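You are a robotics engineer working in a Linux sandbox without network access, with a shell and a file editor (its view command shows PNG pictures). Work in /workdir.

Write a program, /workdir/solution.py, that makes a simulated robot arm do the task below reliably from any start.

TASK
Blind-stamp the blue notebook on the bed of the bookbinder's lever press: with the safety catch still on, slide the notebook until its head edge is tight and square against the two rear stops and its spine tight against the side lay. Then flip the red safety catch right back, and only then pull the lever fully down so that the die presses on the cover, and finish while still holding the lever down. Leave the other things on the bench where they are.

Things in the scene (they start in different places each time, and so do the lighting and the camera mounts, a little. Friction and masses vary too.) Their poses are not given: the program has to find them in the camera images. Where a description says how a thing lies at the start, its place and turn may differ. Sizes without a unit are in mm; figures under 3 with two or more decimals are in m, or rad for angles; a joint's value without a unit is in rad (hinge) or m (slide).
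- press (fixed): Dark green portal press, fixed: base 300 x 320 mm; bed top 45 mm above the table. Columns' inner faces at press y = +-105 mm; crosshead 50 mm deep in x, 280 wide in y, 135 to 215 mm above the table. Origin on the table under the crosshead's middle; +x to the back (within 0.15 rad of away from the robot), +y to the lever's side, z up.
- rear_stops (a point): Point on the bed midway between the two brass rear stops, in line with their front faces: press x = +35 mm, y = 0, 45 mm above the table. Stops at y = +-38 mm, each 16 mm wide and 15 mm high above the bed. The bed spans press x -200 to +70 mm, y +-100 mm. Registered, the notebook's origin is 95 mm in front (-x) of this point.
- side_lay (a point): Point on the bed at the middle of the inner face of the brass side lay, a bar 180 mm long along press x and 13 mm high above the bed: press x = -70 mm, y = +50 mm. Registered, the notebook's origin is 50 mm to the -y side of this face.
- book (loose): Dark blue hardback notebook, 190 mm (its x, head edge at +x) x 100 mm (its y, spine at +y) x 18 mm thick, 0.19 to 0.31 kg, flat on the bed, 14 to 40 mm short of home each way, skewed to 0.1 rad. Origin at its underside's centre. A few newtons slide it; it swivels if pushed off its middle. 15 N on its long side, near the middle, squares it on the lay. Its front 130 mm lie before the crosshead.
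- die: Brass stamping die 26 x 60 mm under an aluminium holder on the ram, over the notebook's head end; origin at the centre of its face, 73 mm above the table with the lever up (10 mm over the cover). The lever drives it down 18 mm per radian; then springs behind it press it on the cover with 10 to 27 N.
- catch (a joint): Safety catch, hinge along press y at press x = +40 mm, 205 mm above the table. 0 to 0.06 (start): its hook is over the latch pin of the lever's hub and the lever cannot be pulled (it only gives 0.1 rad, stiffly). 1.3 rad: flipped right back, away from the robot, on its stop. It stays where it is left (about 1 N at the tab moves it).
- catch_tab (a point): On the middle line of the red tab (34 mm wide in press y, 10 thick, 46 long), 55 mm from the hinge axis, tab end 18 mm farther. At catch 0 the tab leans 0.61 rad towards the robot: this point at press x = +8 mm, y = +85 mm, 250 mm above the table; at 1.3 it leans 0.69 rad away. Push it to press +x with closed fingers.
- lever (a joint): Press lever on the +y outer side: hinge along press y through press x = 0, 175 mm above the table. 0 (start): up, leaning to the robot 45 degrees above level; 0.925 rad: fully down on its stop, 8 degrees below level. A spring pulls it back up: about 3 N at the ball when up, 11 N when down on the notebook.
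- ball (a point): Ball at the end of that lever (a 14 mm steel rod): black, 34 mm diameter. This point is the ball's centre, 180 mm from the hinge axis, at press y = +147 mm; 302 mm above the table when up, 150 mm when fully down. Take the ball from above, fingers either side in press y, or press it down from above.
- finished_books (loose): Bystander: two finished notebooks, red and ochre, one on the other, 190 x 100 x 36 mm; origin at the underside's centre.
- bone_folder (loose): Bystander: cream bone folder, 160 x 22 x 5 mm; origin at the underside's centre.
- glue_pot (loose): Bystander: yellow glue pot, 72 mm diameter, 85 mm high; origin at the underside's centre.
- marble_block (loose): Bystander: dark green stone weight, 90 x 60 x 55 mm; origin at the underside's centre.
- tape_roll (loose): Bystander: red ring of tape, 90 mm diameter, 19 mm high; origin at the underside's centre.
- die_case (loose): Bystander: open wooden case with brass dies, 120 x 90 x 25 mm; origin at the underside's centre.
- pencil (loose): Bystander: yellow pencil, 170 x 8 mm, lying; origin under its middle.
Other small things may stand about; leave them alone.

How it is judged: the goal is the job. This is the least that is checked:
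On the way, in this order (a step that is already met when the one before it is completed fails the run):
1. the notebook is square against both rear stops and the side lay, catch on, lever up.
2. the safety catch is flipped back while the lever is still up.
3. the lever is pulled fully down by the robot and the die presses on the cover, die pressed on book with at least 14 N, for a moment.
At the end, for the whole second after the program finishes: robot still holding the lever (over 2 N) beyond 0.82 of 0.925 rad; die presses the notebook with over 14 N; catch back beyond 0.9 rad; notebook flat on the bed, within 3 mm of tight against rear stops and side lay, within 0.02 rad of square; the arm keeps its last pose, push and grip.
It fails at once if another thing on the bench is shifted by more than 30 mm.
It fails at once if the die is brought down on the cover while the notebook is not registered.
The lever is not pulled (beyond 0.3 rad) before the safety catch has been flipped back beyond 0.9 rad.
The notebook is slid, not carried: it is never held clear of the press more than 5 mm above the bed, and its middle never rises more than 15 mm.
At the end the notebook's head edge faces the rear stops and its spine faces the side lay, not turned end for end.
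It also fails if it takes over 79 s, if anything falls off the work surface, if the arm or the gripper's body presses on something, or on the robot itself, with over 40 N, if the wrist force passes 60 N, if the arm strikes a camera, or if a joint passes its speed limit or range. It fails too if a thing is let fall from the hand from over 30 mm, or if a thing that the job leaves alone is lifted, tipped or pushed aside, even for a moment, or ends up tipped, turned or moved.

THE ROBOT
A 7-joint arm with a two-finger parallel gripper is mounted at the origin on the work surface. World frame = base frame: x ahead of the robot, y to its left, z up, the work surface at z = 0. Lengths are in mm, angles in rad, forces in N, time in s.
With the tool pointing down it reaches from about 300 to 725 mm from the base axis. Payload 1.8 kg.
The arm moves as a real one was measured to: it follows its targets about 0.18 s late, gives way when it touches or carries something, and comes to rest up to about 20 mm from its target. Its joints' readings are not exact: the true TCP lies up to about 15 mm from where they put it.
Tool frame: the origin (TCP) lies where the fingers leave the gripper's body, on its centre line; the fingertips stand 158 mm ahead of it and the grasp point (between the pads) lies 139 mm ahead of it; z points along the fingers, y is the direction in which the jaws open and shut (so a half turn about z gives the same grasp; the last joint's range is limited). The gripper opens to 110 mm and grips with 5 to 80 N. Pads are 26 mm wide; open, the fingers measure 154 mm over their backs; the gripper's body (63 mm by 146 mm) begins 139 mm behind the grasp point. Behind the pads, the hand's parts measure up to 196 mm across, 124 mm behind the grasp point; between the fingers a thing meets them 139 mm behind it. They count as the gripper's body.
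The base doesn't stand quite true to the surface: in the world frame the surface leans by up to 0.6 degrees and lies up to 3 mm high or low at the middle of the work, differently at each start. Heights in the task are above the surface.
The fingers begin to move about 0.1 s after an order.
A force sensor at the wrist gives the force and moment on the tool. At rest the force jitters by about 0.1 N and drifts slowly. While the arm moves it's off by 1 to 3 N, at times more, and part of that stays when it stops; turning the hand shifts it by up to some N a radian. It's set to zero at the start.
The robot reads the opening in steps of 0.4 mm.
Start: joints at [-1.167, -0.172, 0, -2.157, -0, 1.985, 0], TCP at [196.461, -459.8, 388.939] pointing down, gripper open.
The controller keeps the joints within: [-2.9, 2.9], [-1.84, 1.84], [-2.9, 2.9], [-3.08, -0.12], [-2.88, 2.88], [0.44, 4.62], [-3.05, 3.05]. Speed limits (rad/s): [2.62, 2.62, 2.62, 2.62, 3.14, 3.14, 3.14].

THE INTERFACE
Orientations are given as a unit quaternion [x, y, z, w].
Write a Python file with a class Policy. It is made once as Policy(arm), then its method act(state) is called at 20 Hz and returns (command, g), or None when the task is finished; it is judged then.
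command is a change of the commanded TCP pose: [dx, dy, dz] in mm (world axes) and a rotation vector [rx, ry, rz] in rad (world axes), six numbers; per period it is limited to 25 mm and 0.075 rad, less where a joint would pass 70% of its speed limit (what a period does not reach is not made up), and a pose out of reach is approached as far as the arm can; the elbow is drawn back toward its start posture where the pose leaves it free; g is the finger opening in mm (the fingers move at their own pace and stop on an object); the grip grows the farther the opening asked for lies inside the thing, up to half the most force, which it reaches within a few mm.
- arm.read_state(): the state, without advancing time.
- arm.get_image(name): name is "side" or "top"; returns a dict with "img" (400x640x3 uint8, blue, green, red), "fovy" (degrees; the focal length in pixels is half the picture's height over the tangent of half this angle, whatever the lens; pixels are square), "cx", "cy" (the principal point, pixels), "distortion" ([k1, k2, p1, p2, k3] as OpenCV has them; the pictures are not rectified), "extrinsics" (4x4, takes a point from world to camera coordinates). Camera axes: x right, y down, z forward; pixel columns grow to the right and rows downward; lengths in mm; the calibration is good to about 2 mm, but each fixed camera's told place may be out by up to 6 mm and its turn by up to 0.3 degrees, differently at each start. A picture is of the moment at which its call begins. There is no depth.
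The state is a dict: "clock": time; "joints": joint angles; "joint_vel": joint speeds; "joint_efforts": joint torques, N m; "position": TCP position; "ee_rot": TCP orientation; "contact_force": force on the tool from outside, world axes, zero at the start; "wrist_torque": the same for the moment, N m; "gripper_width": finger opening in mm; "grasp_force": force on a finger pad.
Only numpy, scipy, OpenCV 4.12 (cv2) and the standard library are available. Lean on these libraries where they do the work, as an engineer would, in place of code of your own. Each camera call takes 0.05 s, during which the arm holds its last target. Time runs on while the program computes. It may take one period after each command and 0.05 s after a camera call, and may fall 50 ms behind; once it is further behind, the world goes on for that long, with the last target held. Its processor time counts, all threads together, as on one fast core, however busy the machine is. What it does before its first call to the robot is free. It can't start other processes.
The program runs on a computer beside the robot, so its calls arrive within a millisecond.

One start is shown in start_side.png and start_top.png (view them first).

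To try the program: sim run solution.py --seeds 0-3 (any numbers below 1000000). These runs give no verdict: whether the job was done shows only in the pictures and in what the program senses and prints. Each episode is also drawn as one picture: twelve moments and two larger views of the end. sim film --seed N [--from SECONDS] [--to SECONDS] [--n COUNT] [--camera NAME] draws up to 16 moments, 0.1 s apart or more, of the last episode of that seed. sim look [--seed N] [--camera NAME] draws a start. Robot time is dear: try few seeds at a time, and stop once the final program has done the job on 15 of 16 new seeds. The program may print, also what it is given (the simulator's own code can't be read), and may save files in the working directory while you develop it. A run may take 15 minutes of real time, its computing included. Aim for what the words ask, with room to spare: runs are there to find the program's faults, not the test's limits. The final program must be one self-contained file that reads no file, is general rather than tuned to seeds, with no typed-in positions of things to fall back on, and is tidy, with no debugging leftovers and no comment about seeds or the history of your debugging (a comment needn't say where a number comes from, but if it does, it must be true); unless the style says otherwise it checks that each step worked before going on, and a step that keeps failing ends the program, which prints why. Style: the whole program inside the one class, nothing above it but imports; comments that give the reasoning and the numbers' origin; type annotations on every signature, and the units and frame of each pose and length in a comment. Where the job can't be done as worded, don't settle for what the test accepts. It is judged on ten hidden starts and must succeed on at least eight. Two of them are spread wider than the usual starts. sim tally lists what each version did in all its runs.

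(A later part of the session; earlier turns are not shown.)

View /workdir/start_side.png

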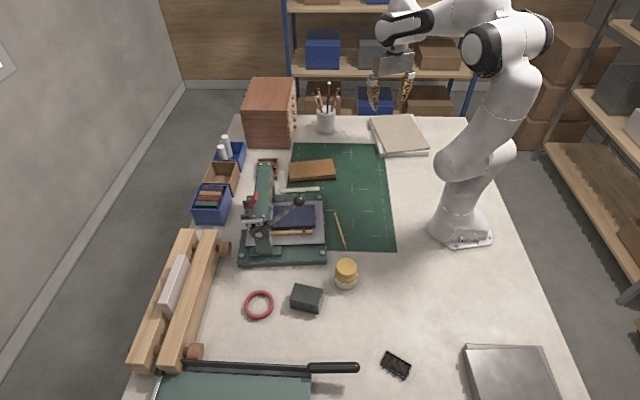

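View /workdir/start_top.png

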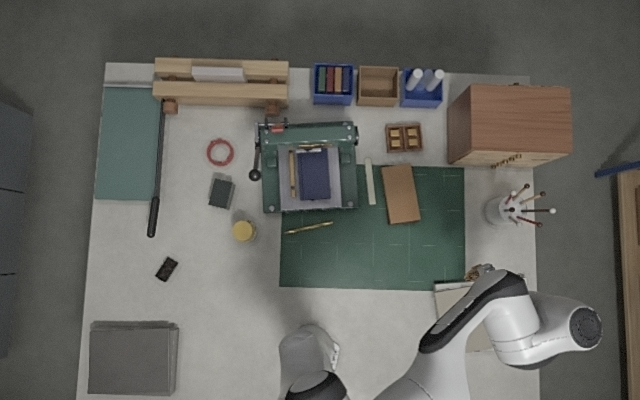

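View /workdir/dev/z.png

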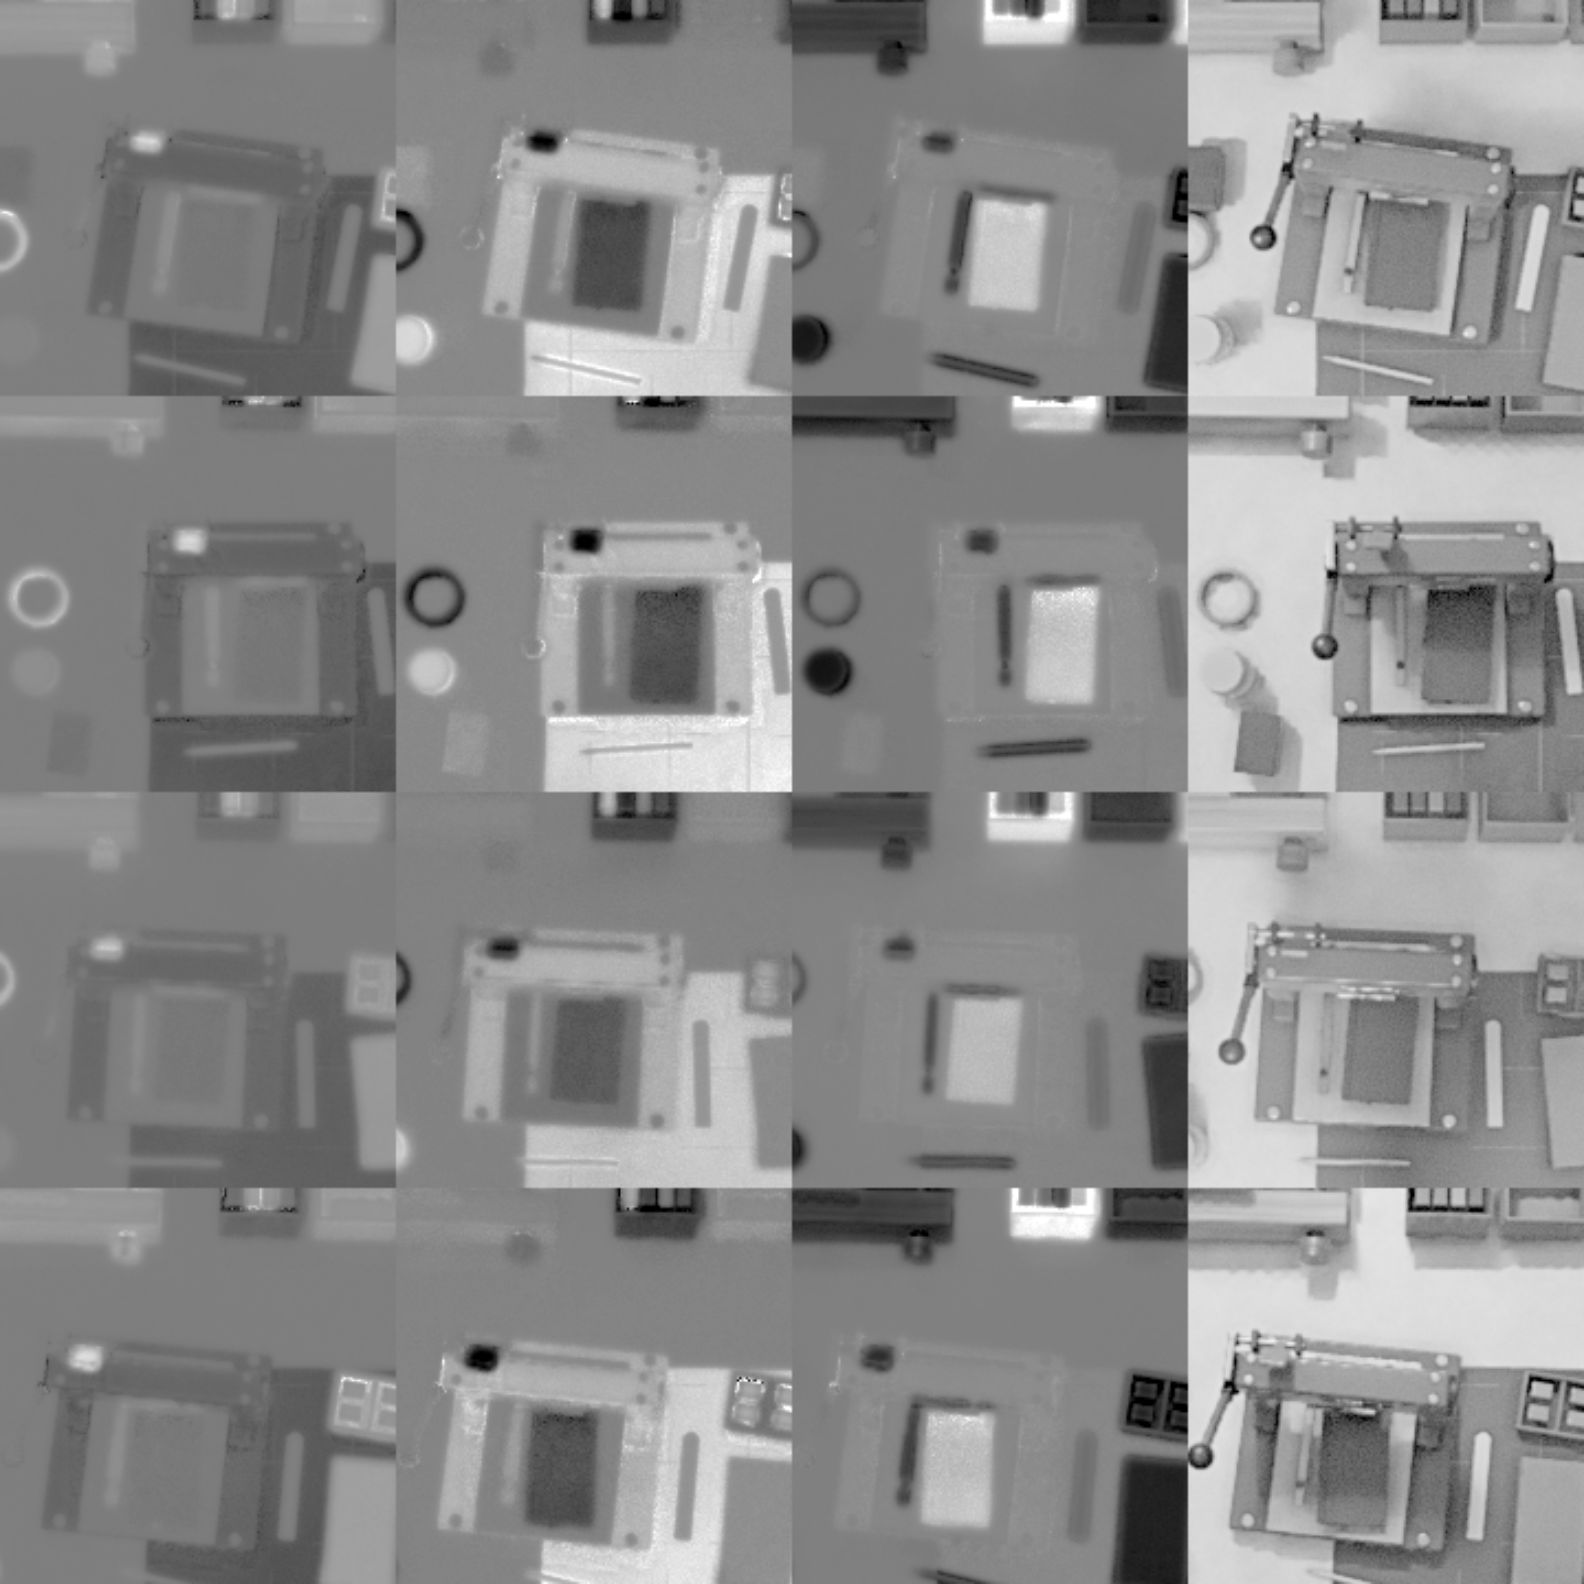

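```bash
cd /workdir; cat > dev/p1.py <<'E'
import cv2,pickle,numpy as np,time
from scipy import ndimage, optimize
D=[pickle.load(open(f'dev/g{i}.pkl','rb')) for i in range(12)]
def view(shot):
    b,g,r=np.log(shot['img'].astype(np.float32)+8).transpose(2,0,1)
    f=200/np.tan(np.radians(shot['fovy'])/2)
    return dict(img=shot['img'],red=r-g, green=g-(r+b)/2, blue=b-(r+g)/2, lum=(r+g+b)/3,K=np.array([[f,0,shot['cx']],[0,f,shot['cy']],[0,0,1]]),E=shot['extrinsics'],dist=shot['distortion'])
def proj(v,P):
    c=P@v['E'][:3,:3].T+v['E'][:3,3]
    return cv2.projectPoints(c.reshape(-1,3),np.zeros(3),np.zeros(3),v['K'],v['dist'])[0].reshape(-1,2)
def back(v,px,z):
    n=cv2.undistortPoints(np.array(px,float).reshape(1,1,2),v['K'],v['dist']).ravel()
    R=v['E'][:3,:3];o=-R.T@v['E'][:3,3];d=R.T@[n[0],n[1],1]
    return o+d*(z-o[2])/d[2]
def place(p,P):
    c,s=np.cos(p[2]),np.sin(p[2])
    return np.asarray(P,float)@np.array([[c,s,0],[-s,c,0],[0,0,1]])+[p[0],p[1],0]
def samp(v,m,P):
    u=proj(v,P);return ndimage.map_coordinates(v[m],u.T[::-1],order=1,mode='nearest')
def line(a,b,n=20): return np.linspace(a,b,n)
def ring(c,r):
    t=np.linspace(0,2*np.pi,16,endpoint=False);return np.array(c)+r*np.c_[np.cos(t),np.sin(t),0*t]
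M=[]
for s in(1,-1):
    M+=[('red',line([-190,s*96,45],[-70,s*96,45]),4),('red',line([-190,s*104,45],[-70,s*104,45]),-4)]
M+=[('blue',line([-150,57,58],[-30,57,58]),-1.5),('blue',line([-150,72,45],[-30,72,45]),1.5)]
M+=[('red',ring([8,85,252],7),1)]
M+=[('lum',ring([-127.3,147,302],13),-.5),('lum',ring([-127.3,147,302],21),.5)]
M+=[('green',line([-15,-120,215],[-15,40,215]),2)]
def score(v,p): return sum(w*samp(v,m,place(p,P)).mean() for m,P,w in M)
def fit(v):
    n,l,st,c=cv2.connectedComponentsWithStats((v['red']>.45).astype(np.uint8))
    C=[]
    for i in range(1,n):
        if 15<st[i,4]<300:
            t=back(v,c[i],252)
            for a in np.arange(-.4,.41,.04):
                p=np.r_[(t-place([0,0,a],[8,85,0]))[:2],a];C.append((score(v,p),p))
    C.sort(key=lambda e:-e[0]);p=C[0][1]
    r=optimize.minimize(lambda q:-score(v,q),p,method='Nelder-Mead',options=dict(initial_simplex=p+np.vstack([np.zeros(3),np.diag([4,4,.02])]),xatol=.02,fatol=1e-4))
    return r.x,-r.fun,p,max([s for s,q in C if np.linalg.norm(q-p)>40]+[-9])
def rect(v,p,z,s=1.):
    X,Y=np.meshgrid(np.arange(100,-230,-s),np.arange(180,-180,-s),indexing='ij')
    u=proj(v,place(p,np.c_[X.ravel(),Y.ravel(),np.full(X.size,z)])).astype(np.float32).reshape(*X.shape,2)
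    return cv2.remap(v['img'],u,None,cv2.INTER_CUBIC).astype(np.float32)
if __name__=='__main__':
  A={z:[] for z in (45,58,215)}
  for d in D:
    v=view(d['top']);t=time.time();p,s,p0,s2=fit(v);print(p.round(3),round(s,2),(p-p0).round(2),round(s2,2),round(time.time()-t,2), round(p[2]-np.arctan2(p[1],p[0]),2))
    for z in A:A[z].append(rect(v,p,z,.6))
  o=[np.clip(np.mean(A[z],0)*1.5,0,255).astype(np.uint8) for z in A]
  for im in o:
    for x in (-200,-160,-25,25): cv2.line(im,(0,int((100-x)/.6)),(600,int((100-x)/.6)),(0,255,255),1)
    for y in (-100,50,100): cv2.line(im,(int((180-y)/.6),0),(int((180-y)/.6),600),(0,255,255),1)
  cv2.imwrite('dev/z.png',cv2.hconcat(o))
E
python3 dev/p1.py
```

View /workdir/dev/z.png

```text
[ 5.80854e+02 -1.54690e+01 -1.41000e-01] 2.76 [-1.18  0.25  0.02] 0.37 0.05 -0.11
[6.26779e+02 4.54940e+01 1.34000e-01] 2.53 [-0.57  1.02  0.01] 0.39 0.04 0.06
[ 6.37786e+02  7.76400e+00 -1.06000e-01] 2.63 [0.65 1.14 0.01] 0.3 0.04 -0.12
[ 5.68741e+02 -4.10290e+01  3.10000e-02] 2.62 [-2.85  0.01 -0.01] 0.38 0.06 0.1
[ 6.3184e+02  2.6760e+00 -1.1900e-01] 2.5 [-1.49  2.43  0.  ] 0.34 0.04 -0.12
[ 6.45732e+02 -2.83900e+00 -6.60000e-02] 2.93 [0.2  0.45 0.01] 0.3 0.04 -0.06
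Traceback (most recent call last):
  File "/workdir/dev/p1.py", line 49, in <module>
    v=view(d['top']);t=time.time();p,s,p0,s2=fit(v);print(p.round(3),round(s,2),(p-p0).round(2),round(s2,2),round(time.time()-t,2), round(p[2]-np.arctan2(p[1],p[0]),2))
                                             ~~~^^^
  File "/workdir/dev/p1.py", line 39, in fit
    C.sort(key=lambda e:-e[0]);p=C[0][1]
                                 ~^^^
IndexError: list index out of range
```

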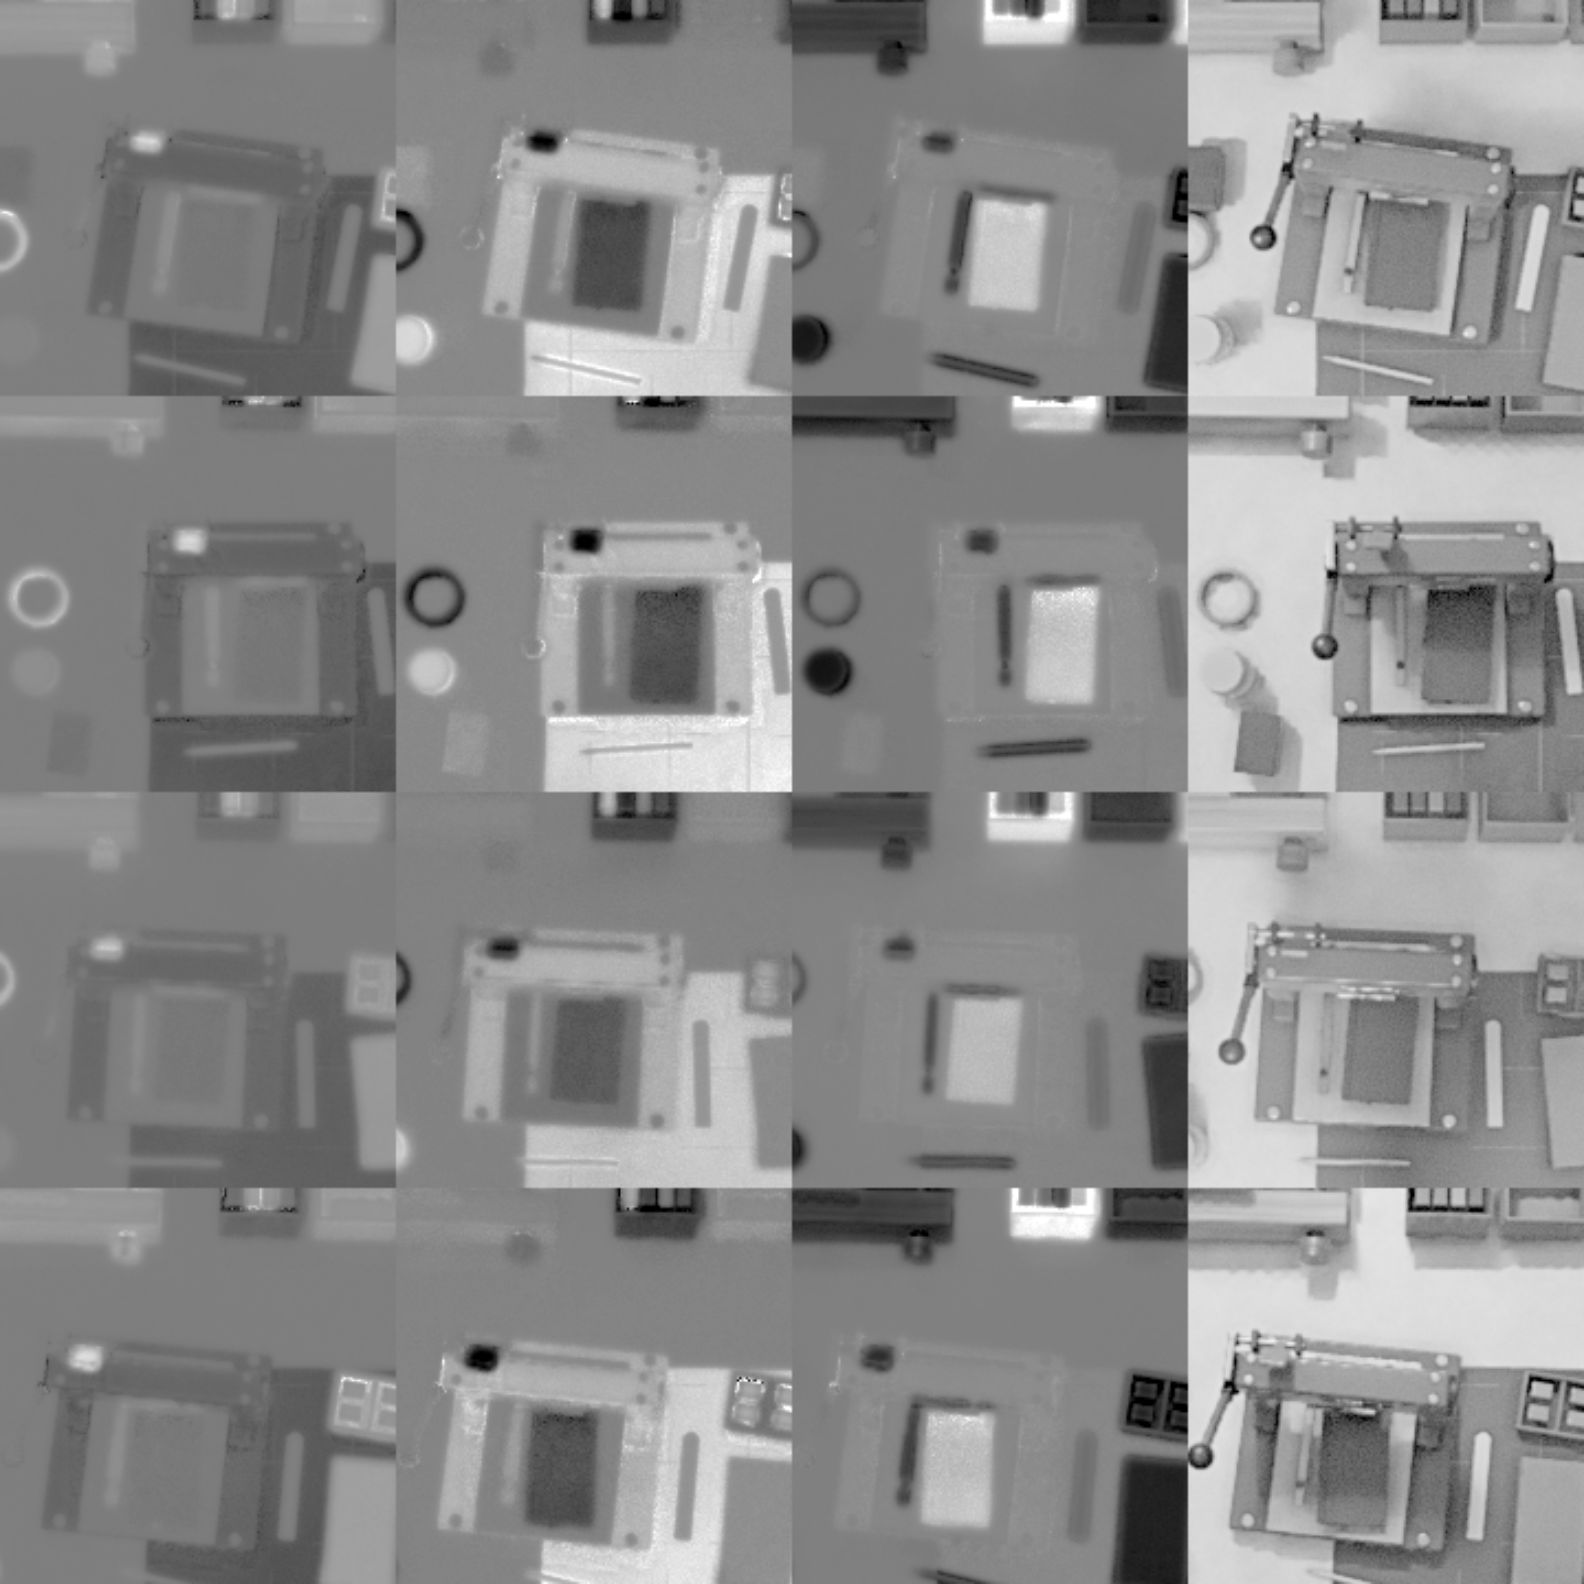

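```bash
cd /workdir; python3 - <<'E'
s=open('dev/p1.py').read()
a=s.index("    n,l,st,c=");b=s.index("            for a in np")
s=s[:a]+"""    dog=cv2.GaussianBlur(v['red'],(0,0),2.5)-cv2.GaussianBlur(v['red'],(0,0),8)
    pk=np.argwhere(dog==ndimage.maximum_filter(dog,15));pk=pk[np.argsort(-dog[tuple(pk.T)])[:10]]
    C=[]
    for c in pk:
        if 1:
            t=back(v,c[::-1],252)
"""+s[b:]
open('dev/p1.py','w').write(s)
E
python3 dev/p1.py
```

View /workdir/dev/z.png

```text
[ 5.8086e+02 -1.5468e+01 -1.4100e-01] 2.76 [-0.18  2.06  0.02] 1.11 0.12 -0.11
[6.26782e+02 4.54930e+01 1.34000e-01] 2.53 [ 0.52 -0.07  0.01] 0.56 0.12 0.06
[ 6.37809e+02  7.76800e+00 -1.06000e-01] 2.63 [1.54 3.31 0.01] 1.26 0.12 -0.12
[ 5.6874e+02 -4.1016e+01  3.1000e-02] 2.62 [-3.04  1.6  -0.01] 1.17 0.12 0.1
[ 6.31625e+02  2.54200e+00 -1.20000e-01] 2.5 [ 0.15  1.6  -0.  ] 0.97 0.13 -0.12
[ 6.461e+02 -2.596e+00 -6.300e-02] 2.94 [-0.17  2.34  0.02] 1.03 0.12 -0.06
[ 5.75045e+02  3.34880e+01 -3.00000e-02] 1.99 [-3.23  1.5   0.01] 0.88 0.12 -0.09
[ 5.39331e+02  8.75520e+01 -7.50000e-02] 2.66 [-0.99  3.06  0.  ] 1.25 0.13 -0.24
[5.40631e+02 6.53330e+01 8.50000e-02] 2.9 [-1.9   1.03  0.01] 1.19 0.11 -0.04
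[ 5.82387e+02 -1.60290e+01  8.90000e-02] 2.77 [1.11 0.62 0.01] 1.23 0.12 0.12
[ 6.35998e+02 -4.23580e+01 -1.11000e-01] 2.0 [-0.7   1.98  0.01] 0.91 0.12 -0.04
[ 6.11103e+02  9.85570e+01 -1.25000e-01] 2.61 [ 0.39  1.51 -0.01] 1.55 0.12 -0.29
```

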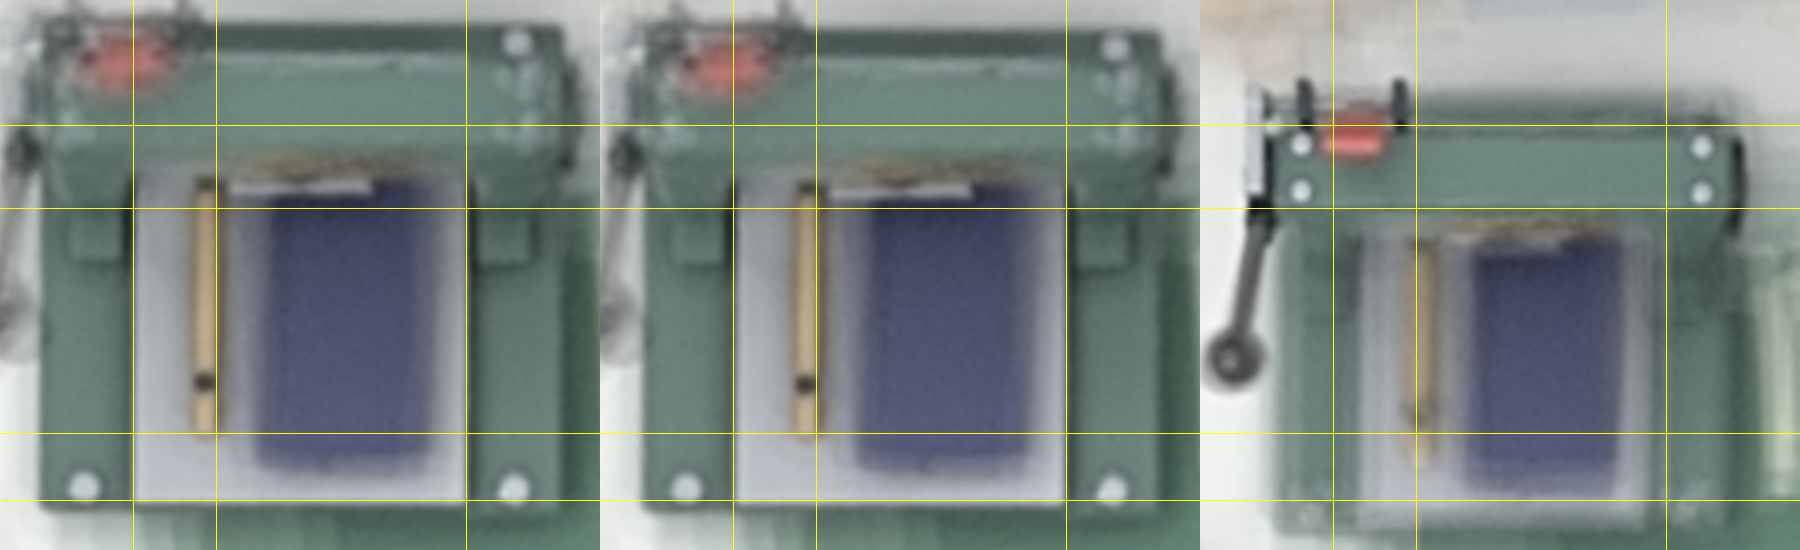

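```bash
cd /workdir; cat > dev/fk.py <<'E'
import numpy as np
from scipy.spatial.transform import Rotation as R
from scipy.optimize import least_squares
a=[0,0,0,82.5,-82.5,0,88];d=[333,0,316,0,384,0,0];al=np.array([0,-1,1,1,-1,1,1])*np.pi/2
def fk(q,all=False):
    T=np.eye(4);o=[]
    for i in range(7):
        c,s,ca,sa=np.cos(q[i]),np.sin(q[i]),np.cos(al[i]),np.sin(al[i])
        T=T@np.array([[c,-s,0,a[i]],[s*ca,c*ca,-sa,-sa*d[i]],[s*sa,c*sa,ca,ca*d[i]],[0,0,0,1]]);o.append(T[:3,3])
    return o if all else T
q0=np.array([-1.167,-.172,0,-2.157,0,1.985,0]);T=fk(q0);L=T[2,3]-388.939;print(T.round(2),L)
def ik(tip,tilt):
    Rt=(R.from_euler('y',-tilt)*R.from_euler('x',np.pi))
    def r(q):
        T=fk(q);return np.r_[T[:3,3]+T[:3,2]*(L+158)-tip,300*(R.from_matrix(T[:3,:3])*Rt.inv()).as_rotvec(),q[2]]
    s=least_squares(r,np.r_[0,q0[1:]]);return s.x.round(2),round(s.cost,1),[p.round() for p in fk(s.x,True)[3:]]
for tip in ([760,85,240],[720,85,240],[600,85,240],[300,0,50],[600,-100,50],[540,147,290],[340,147,135]):
  for t in (0,.2,.35): print(tip,t,*ik(tip,t))
E
python3 dev/fk.py
```

```text
[[ 3.9000e-01 -9.2000e-01 -0.0000e+00  1.9643e+02]
 [-9.2000e-01 -3.9000e-01 -0.0000e+00 -4.5972e+02]
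 [ 0.0000e+00  0.0000e+00 -1.0000e+00  5.7944e+02]
 [ 0.0000e+00  0.0000e+00  0.0000e+00  1.0000e+00]] 190.49688713968766
[760, 85, 240] 0 [ 0.11  0.95  0.   -0.47 -0.    1.43  0.11] 3.3 [array([304.,  34., 448.]), array([669.,  75., 587.]), array([669.,  75., 587.]), array([756.,  85., 588.])]
[760, 85, 240] 0.2 [ 0.12  0.47  0.   -1.34 -0.03  2.01  0.13] 0.0 [array([216.,  26., 577.]), array([605.,  74., 564.]), array([605.,  74., 564.]), array([691.,  85., 582.])]
[760, 85, 240] 0.35 [ 0.13  0.32  0.   -1.64 -0.06  2.31  0.16] 0.0 [array([175.,  22., 608.]), array([559.,  71., 538.]), array([559.,  71., 538.]), array([641.,  85., 567.])]
[720, 85, 240] 0 [ 0.12  0.6   0.   -1.08 -0.    1.68  0.12] 0.0 [array([245.,  29., 547.]), array([633.,  75., 588.]), array([633.,  75., 588.]), array([720.,  85., 588.])]
[720, 85, 240] 0.2 [ 0.13  0.33  0.   -1.56 -0.03  2.09  0.14] 0.0 [array([178.,  23., 606.]), array([565.,  73., 564.]), array([565.,  73., 564.]), array([651.,  85., 582.])]
[720, 85, 240] 0.35 [ 0.13  0.19  0.   -1.82 -0.06  2.36  0.17] 0.0 [array([140.,  19., 627.]), array([519.,  70., 538.]), array([519.,  70., 538.]), array([601.,  85., 567.])]
[600, 85, 240] 0 [ 0.14  0.15  0.   -1.75 -0.    1.9   0.14] 0.0 [array([127.,  18., 634.]), array([513.,  73., 588.]), array([513.,  73., 588.]), array([600.,  85., 588.])]
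[600, 85, 240] 0.2 [ 0.16 -0.04 -0.   -2.05 -0.04  2.21  0.17] 0.0 [array([ 68.,  11., 652.]), array([446.,  70., 564.]), array([446.,  70., 564.]), array([531.,  85., 582.])]
[600, 85, 240] 0.35 [ 0.16 -0.16 -0.   -2.25 -0.09  2.44  0.22] 0.0 [array([ 31.,   5., 658.]), array([400.,  66., 538.]), array([400.,  66., 538.]), array([481.,  85., 567.])]
[300, 0, 50] 0 [ 0.   -0.54  0.   -3.01 -0.    2.46  0.  ] 0.0 [array([-93.,  -0., 646.]), array([212.,   0., 398.]), array([212.,   0., 398.]), array([300.,   0., 398.])]
[300, 0, 50] 0.2 [ 0.   -0.79 -0.   -3.23 -0.    2.64  0.  ] 0.0 [array([-166.,   -0.,  614.]), array([145.,   0., 374.]), array([145.,   0., 374.]), array([231.,   0., 392.])]
[300, 0, 50] 0.35 [ 0.   -2.92 -0.   -3.81 -0.    1.25  0.  ] 0.0 [array([-151.,   -0.,   44.]), array([ 98.,   0., 347.]), array([ 98.,   0., 347.]), array([181.,   0., 377.])]
[600, -100, 50] 0 [-0.17  0.35 -0.   -1.98 -0.    2.33 -0.17] 0.0 [array([182., -30., 602.]), array([513., -86., 398.]), array([513., -86., 398.]), array([ 600., -100.,  398.])]
[600, -100, 50] 0.2 [-0.18  0.22  0.   -2.25  0.08  2.66 -0.24] 0.0 [array([148., -26., 623.]), array([447., -79., 375.]), array([447., -79., 375.]), array([ 531., -100.,  392.])]
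[600, -100, 50] 0.35 [-0.16  0.17 -0.   -2.41  0.25  2.92 -0.4 ] 0.0 [array([133., -22., 630.]), array([404., -66., 350.]), array([404., -66., 350.]), array([ 481., -100.,  377.])]
[540, 147, 290] 0 [ 0.27 -0.01  0.   -1.82  0.    1.81  0.27] 0.0 [array([ 76.,  21., 650.]), array([455., 124., 638.]), array([455., 124., 638.]), array([540., 147., 638.])]
[540, 147, 290] 0.2 [ 0.3  -0.2   0.   -2.1  -0.07  2.09  0.32] 0.0 [array([ 16.,   5., 659.]), array([389., 119., 615.]), array([389., 119., 615.]), array([471., 147., 632.])]
[540, 147, 290] 0.35 [ 0.32 -0.33 -0.   -2.29 -0.14  2.29  0.39] 0.0 [array([-23.,  -8., 659.]), array([344., 113., 590.]), array([344., 113., 590.]), array([421., 147., 617.])]
[340, 147, 135] 0 [ 0.41 -0.48 -0.   -2.7  -0.    2.22  0.41] 0.0 [array([-67., -29., 651.]), array([259., 112., 483.]), array([259., 112., 483.]), array([340., 147., 483.])]
[340, 147, 135] 0.2 [ 0.47 -0.67 -0.   -2.9  -0.13  2.4   0.56] 0.0 [array([-118.,  -60.,  631.]), array([198., 100., 462.]), array([198., 100., 462.]), array([271., 147., 477.])]
[340, 147, 135] 0.35 [ 0.51 -0.81 -0.   -3.04 -0.29  2.52  0.72] 0.0 [array([-150.,  -84.,  611.]), array([159.,  89., 440.]), array([159.,  89., 440.]), array([221., 147., 462.])]
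```

```bash
cd /workdir; cat > solution.py <<'E'
from collections import deque
from typing import Any, Callable, Generator, Optional

import cv2
import numpy as np
from numpy.typing import ArrayLike
from scipy import ndimage, optimize
from scipy.spatial.transform import Rotation


class Policy:
    Command = tuple[np.ndarray, float]
    Steps = Generator[Command, None, Any]
    Probe = tuple[str, np.ndarray, float]

    class Failure(Exception):
        """A step did not work and cannot be retried."""

    DT = 0.05
    LAG = 4
    GAIN = 0.12
    FINGER = 158.0
    BED = 45.0
    COVER = 63.0
    HOME = np.array([-60.0, 0.0, 0.0])
    PUSH_Z = 52.0
    CLEAR_Z = 85.0
    HALF_X = 13.0
    HALF_Y = 8.0

    def __init__(self, arm: Any) -> None:
        self.arm = arm
        self.state = arm.read_state()
        self.press = np.zeros(3)
        self.bias = np.zeros(3)
        self.opening = 0.0
        self.zero = np.zeros(3)
        self.rot = Rotation.from_quat(self.state["ee_rot"])
        self.goal = self.state["position"] + self.rot.apply([0, 0, self.FINGER])
        self.sent = deque([(self.state["position"], self.rot)] * self.LAG, self.LAG)
        self.script = self._job()

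    def act(self, state: dict) -> Optional[Command]:
        self.state = state
        try:
            return next(self.script, None)
        except self.Failure as why:
            print(f"Stopped at {state['clock']:.1f} s: {why}")
            return None

    # vision
    @staticmethod
    def _place(pose: ArrayLike, points: ArrayLike) -> np.ndarray:
        return Rotation.from_rotvec([0, 0, pose[2]]).apply(points) + [pose[0], pose[1], 0]

    def _look(self) -> dict:
        shots = [self.arm.get_image("top") for _ in range(3)]
        shot = shots[0]
        b, g, r = np.log(np.mean([s["img"] for s in shots], 0, np.float32) + 8).transpose(2, 0, 1)
        f = len(r) / 2 / np.tan(np.radians(shot["fovy"]) / 2)
        return {"red": r - g, "green": g - (r + b) / 2, "blue": b - (r + g) / 2, "light": (r + g + b) / 3,
                "K": np.array([[f, 0, shot["cx"]], [0, f, shot["cy"]], [0, 0, 1]]),
                "E": np.asarray(shot["extrinsics"]), "D": np.asarray(shot["distortion"])}

    @staticmethod
    def _sample(view: dict, channel: str, points: np.ndarray) -> np.ndarray:
        camera = points @ view["E"][:3, :3].T + view["E"][:3, 3]
        pixels = cv2.projectPoints(camera, np.zeros(3), np.zeros(3), view["K"], view["D"])[0]
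        return ndimage.map_coordinates(view[channel], pixels[:, 0, ::-1].T, order=1, mode="nearest")

    @staticmethod
    def _unproject(view: dict, pixel: ArrayLike, z: float) -> np.ndarray:
        ray = cv2.undistortPoints(np.array([[pixel]], float), view["K"], view["D"]).ravel()
        to_world = np.linalg.inv(view["E"])
        eye, ray = to_world[:3, 3], to_world[:3, :3] @ [*ray, 1]
        return eye + ray * (z - eye[2]) / ray[2]

    @staticmethod
    def _edge(channel: str, a: ArrayLike, b: ArrayLike, inward: ArrayLike, weight: float) -> list[Probe]:
        line = np.linspace(a, b, 25)
        return [(channel, line + inward, weight), (channel, line - inward, -weight)]

    @staticmethod
    def _ring(centre: ArrayLike, radius: float) -> np.ndarray:
        t = np.linspace(0, 2 * np.pi, 16, endpoint=False)
        return centre + radius * np.c_[np.cos(t), np.sin(t), 0 * t]

    def _fit(self, view: dict, model: list[Probe], frame: ArrayLike, starts: list) -> tuple[np.ndarray, float]:
        def cost(pose: np.ndarray) -> float:
            return -sum(weight * self._sample(view, channel, self._place(frame, self._place(pose, points))).mean()
                        for channel, points, weight in model)
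        start = np.array(min(starts, key=cost), float)
        simplex = start + np.vstack([np.zeros(3), np.diag([4, 4, 0.03])])
        best = optimize.minimize(cost, start, method="Nelder-Mead",
                                 options={"initial_simplex": simplex, "xatol": 0.02, "fatol": 1e-4})
        return best.x, -best.fun

    def _find_press(self, view: dict) -> tuple[np.ndarray, float]:
        model = [*self._edge("red", [-190, 100, 45], [-70, 100, 45], [0, -3, 0], 4),
                 *self._edge("red", [-190, -100, 45], [-70, -100, 45], [0, 3, 0], 4),
                 *self._edge("green", [-200, -90, 45], [-200, 90, 45], [3, 0, 0], -3),
                 *self._edge("blue", [-150, 62, 58], [-30, 62, 58], [0, -6, 0], -1.5),
                 ("red", self._ring(self._tab(0), 7), 0.7),
                 ("light", self._ring(self._ball(0), 13), -0.2),
                 ("light", self._ring(self._ball(0), 21), 0.2),
                 ("green", np.linspace([-15, -120, 215], [-15, 40, 215], 25), 2)]
        spots = cv2.GaussianBlur(view["red"], (0, 0), 2.5) - cv2.GaussianBlur(view["red"], (0, 0), 8)
        peaks = np.argwhere(spots == ndimage.maximum_filter(spots, 15))
        starts = []
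        for row, column in peaks[np.argsort(-spots[tuple(peaks.T)])[:12]]:
            tab = self._unproject(view, [column, row], self._tab(0)[2])
            for yaw in np.linspace(-0.4, 0.4, 21):
                starts.append([*(tab - self._place([0, 0, yaw], self._tab(0)))[:2], yaw])
        return self._fit(view, model, np.zeros(3), starts)

    def _find_book(self, view: dict) -> tuple[np.ndarray, float]:
        z = self.COVER
        model = [*self._edge("blue", [-88, 50, z], [25, 50, z], [0, -3, 0], 1),
                 *self._edge("blue", [-88, -50, z], [25, -50, z], [0, 3, 0], 1),
                 *self._edge("blue", [-95, -42, z], [-95, 42, z], [3, 0, 0], 1),
                 ("blue", np.linspace([-80, 0, z], [20, 0, z], 25), 1)]
        starts = [self.HOME - [x, y, yaw] for x in range(0, 61, 6) for y in range(0, 61, 6) for yaw in (-0.1, 0, 0.1)]
        return self._fit(view, model, self.press, starts)

    @staticmethod
    def _tab(angle: float) -> np.ndarray:
        return np.array([40 + 55 * np.sin(angle - 0.61), 85, 205 + 55 * np.cos(angle - 0.61)])

    @staticmethod
    def _ball(angle: float) -> np.ndarray:
        return np.array([-180 * np.cos(np.pi / 4 - angle), 147, 175 + 180 * np.sin(np.pi / 4 - angle)])

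    # motion
    def _axes(self) -> Rotation:
        return Rotation.from_rotvec([0, 0, self.press[2]])

    def _to_world(self, point: ArrayLike) -> np.ndarray:
        return self._place(self.press, point + self.bias)

    def _to_press(self, point: np.ndarray) -> np.ndarray:
        return self._axes().inv().apply(point - [*self.press[:2], 0]) - self.bias

    def _tip(self) -> np.ndarray:
        fingers = Rotation.from_quat(self.state["ee_rot"]).apply([0, 0, self.FINGER])
        return self._to_press(self.state["position"] + fingers)

    def _force(self) -> np.ndarray:
        return self._axes().inv().apply(self.state["contact_force"] - self.zero)

    def _command(self, soft: Optional[np.ndarray] = None) -> Command:
        tcp = self.goal - self.rot.apply([0, 0, self.FINGER])
        (due, due_rot), (last, last_rot) = self.sent[0], self.sent[-1]
        self.sent.append((tcp, self.rot))
        error = due - self.state["position"]
        twist = (due_rot * Rotation.from_quat(self.state["ee_rot"]).inv()).as_rotvec()
        if soft is not None:
            soft = self._axes().apply(soft)
            error -= soft * (error @ soft)
        return np.r_[tcp - last + self.GAIN * error, (self.rot * last_rot.inv()).as_rotvec() + self.GAIN * twist], self.opening

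    def _wait(self, seconds: float) -> Steps:
        for _ in range(round(seconds / self.DT)):
            yield self._command()

    def _move(self, point: ArrayLike, tilt: Optional[float] = None, speed: float = 250) -> Steps:
        start, rot = self.goal, self.rot
        shift, turn = self._to_world(point) - start, np.zeros(3)
        if tilt is not None:
            turn = (self._axes() * Rotation.from_euler("xy", [np.pi, -tilt]) * rot.inv()).as_rotvec()
        distance = np.linalg.norm(shift)
        seconds = max(distance / speed, np.sqrt(distance / 150), np.linalg.norm(turn) / 0.7, self.DT)
        for s in np.linspace(0, np.pi, int(seconds / self.DT) + 2)[1:]:
            share = (1 - np.cos(s)) / 2
            self.goal, self.rot = start + share * shift, Rotation.from_rotvec(share * turn) * rot
            yield self._command()

    def _settle(self) -> Steps:
        yield from self._wait(0.3)
        for _ in range(30):
            if np.linalg.norm(self._tip() - self._to_press(self.goal)) < 2:
                break
            yield self._command()
        self.zero = self.state["contact_force"]

    def _push(self, direction: ArrayLike, force: float, travel: float, speed: float) -> Steps:
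        direction = np.array(direction, float)
        start, held = self._tip(), 0
        while held < 4:
            load = -self._force() @ direction
            if (self._tip() - start) @ direction > travel:
                return False
            held = held + 1 if load > 0.85 * force else 0
            step = np.clip(3.0 * (force - load), -speed, speed) * self.DT
            self.goal = self.goal + self._axes().apply(direction) * step
            yield self._command(direction)
        return True

    def _job(self) -> Steps:
        view = self._look()
        self.press, score = self._find_press(view)
        book, s2 = self._find_book(view)
        print(self.press, score, book, s2)
        mid = self._place(book, [-20, 0, 0])
        yield from self._move([-200, -250, 260], 0.12)
        yield from self._move([mid[0], mid[1], 100], 0.12)
        yield from self._settle()
        yield from self._push([0, 0, -1], 6, 70, 25)
        print('z', self._tip())
        self.bias[2] += self._tip()[2] - self.COVER
        side = self._place(book, [0, -50, 0])
        yield from self._move([mid[0], mid[1], self.CLEAR_Z])
        yield from self._move([side[0], side[1] - 35, self.CLEAR_Z])
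        yield from self._move([side[0], side[1] - 35, self.PUSH_Z])
        yield from self._settle()
        yield from self._push([0, 1, 0], 15, 120, 30)
        print('y', self._tip())
        self.bias[1] += self._tip()[1] + 50 + self.HALF_Y
        yield from self._move([side[0], -70, self.PUSH_Z])
        yield from self._move([side[0], -70, self.CLEAR_Z])
        tail = book[0] - 95 - 40
        yield from self._move([tail, 0, self.CLEAR_Z], -0.12)
        yield from self._move([tail, 0, self.PUSH_Z])
        yield from self._settle()
        yield from self._push([1, 0, 0], 12, 120, 30)
        print('x', self._tip())
        self.bias[0] += self._tip()[0] + 155 + self.HALF_X
        yield from self._move([-180, 0, self.PUSH_Z])
        yield from self._move([-180, 0, self.CLEAR_Z])
        yield from self._move([-150, -250, 260], 0.1)
        yield from self._settle()
        print(self._find_book(self._look()), self.bias)
E
cat > dev/tail.py <<'E'


import pickle, os
Base = Policy
class Policy(Base):
    def __init__(s, arm):
        s.log=[]; s.views=[]
        super().__init__(arm)
    def _look(s):
        v=super()._look(); s.views.append(v); return v
    def act(s, st):
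        r=super().act(st)
        s.log.append(np.r_[st['clock'],s._tip()+s.bias,s._to_press(s.goal)+s.bias,s._force(),(s.rot*Rotation.from_quat(st['ee_rot']).inv()).as_rotvec(),st['gripper_width'],st['grasp_force'],st['joints'],r[0] if r else np.zeros(6),s.bias])
        if r is None or st['clock']>78.5:
            pickle.dump(dict(log=np.array(s.log),views=s.views,press=s.press),open('/workdir/dev/log_%d_%d.pkl'%(s.press[0],s.press[1]),'wb'))
            print('log_%d_%d'%(s.press[0],s.press[1]),'bias',s.bias.round(1))
        return r
E
cat > dev/run.sh <<'E'
cd /workdir; cat solution.py dev/tail.py > dev/logged.py; sim run dev/logged.py --seeds $1
E
cat > dev/plot.py <<'E'
import sys,pickle,numpy as np,cv2
L=pickle.load(open(f'/workdir/dev/{sys.argv[1]}.pkl','rb'))['log']
if len(sys.argv)>2: L=L[(L[:,0]>float(sys.argv[2]))&(L[:,0]<float(sys.argv[3]))]
t=L[:,0];W=1700;H=240;ims=[]
for name,Y in (('tip',L[:,1:4]-L[:,-3:]),('goal-tip',np.clip(L[:,4:7]-L[:,1:4],-20,20)),('force',L[:,7:10]),('roterr',np.clip(L[:,10:13],-.06,.06))):
    im=np.full((H,W,3),255,np.uint8);lo,hi=Y.min(),Y.max()
    X=(50+(t-t[0])/(t[-1]-t[0])*(W-60))
    for g in np.linspace(lo,hi,7).tolist()+[0]:
        y=int(H-12-(g-lo)/(hi-lo)*(H-24));cv2.line(im,(50,y),(W,y),(220,220,220) if g else (0,0,0));cv2.putText(im,'%.3g'%g,(0,y+4),0,.4,(0,0,0))
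    for s in range(int(t[0])+1,int(t[-1])+1):
        x=int(np.interp(s,t,X));cv2.line(im,(x,0),(x,H),(230,230,230));cv2.putText(im,str(s),(x,H-2),0,.35,(0,0,0))
    for k,c in enumerate([(0,0,255),(0,160,0),(255,0,0)]):
        cv2.polylines(im,[np.c_[X,H-12-(Y[:,k]-lo)/(hi-lo)*(H-24)].astype(np.int32)],False,c,1,cv2.LINE_AA)
    cv2.putText(im,name,(60,15),0,.5,(0,0,0));ims.append(im)
cv2.imwrite('/workdir/dev/z.png',cv2.vconcat(ims))
E
bash dev/run.sh 0-0; ls pics dev
```

```text
seed 0: ran (26.64 s, 0.44 s of it while the program computed)
  peaks (forces smoothed over 0.04 s; joint_speed as a share of its limit): {'wrist_N': 15.3, 'joint_speed': 0.25}
  printed:
    [ 5.77976273e+02 -1.63408700e+01 -1.51283054e-01] 2.165503978729248 [-7.66061464e+01 -1.65848527e+01  5.37008795e-02] 0.6637963056564331
    z [-95.51441794 -17.52769317  68.94685235]
    y [-74.62867714 -63.22751634  52.41578146]
    x [-165.89074898   -1.14046205   51.52150667]
    (array([-6.18450177e+01, -3.53194936e+00, -2.26276358e-03]), np.float64(0.7971857786178589)) [ 2.10925102 -5.22751634  5.94685235]
    log_577_-16 bias [ 2.1 -5.2  5.9]
seed 0 drawn, picture: /workdir/pics/film_13_0.png
1 run
dev:
fk.py
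g0.pkl
g1.pkl
g10.pkl
g11.pkl
g2.pkl
g3.pkl
g4.pkl
g5.pkl
g6.pkl
g7.pkl
g8.pkl
g9.pkl
grab.py
log_577_-16.pkl
logged.py
m_side.png
m_top.png
p0.py
p1.py
plot.py
run.sh
tail.py
z.png

pics:
film_13_0.png
look_1.png
```

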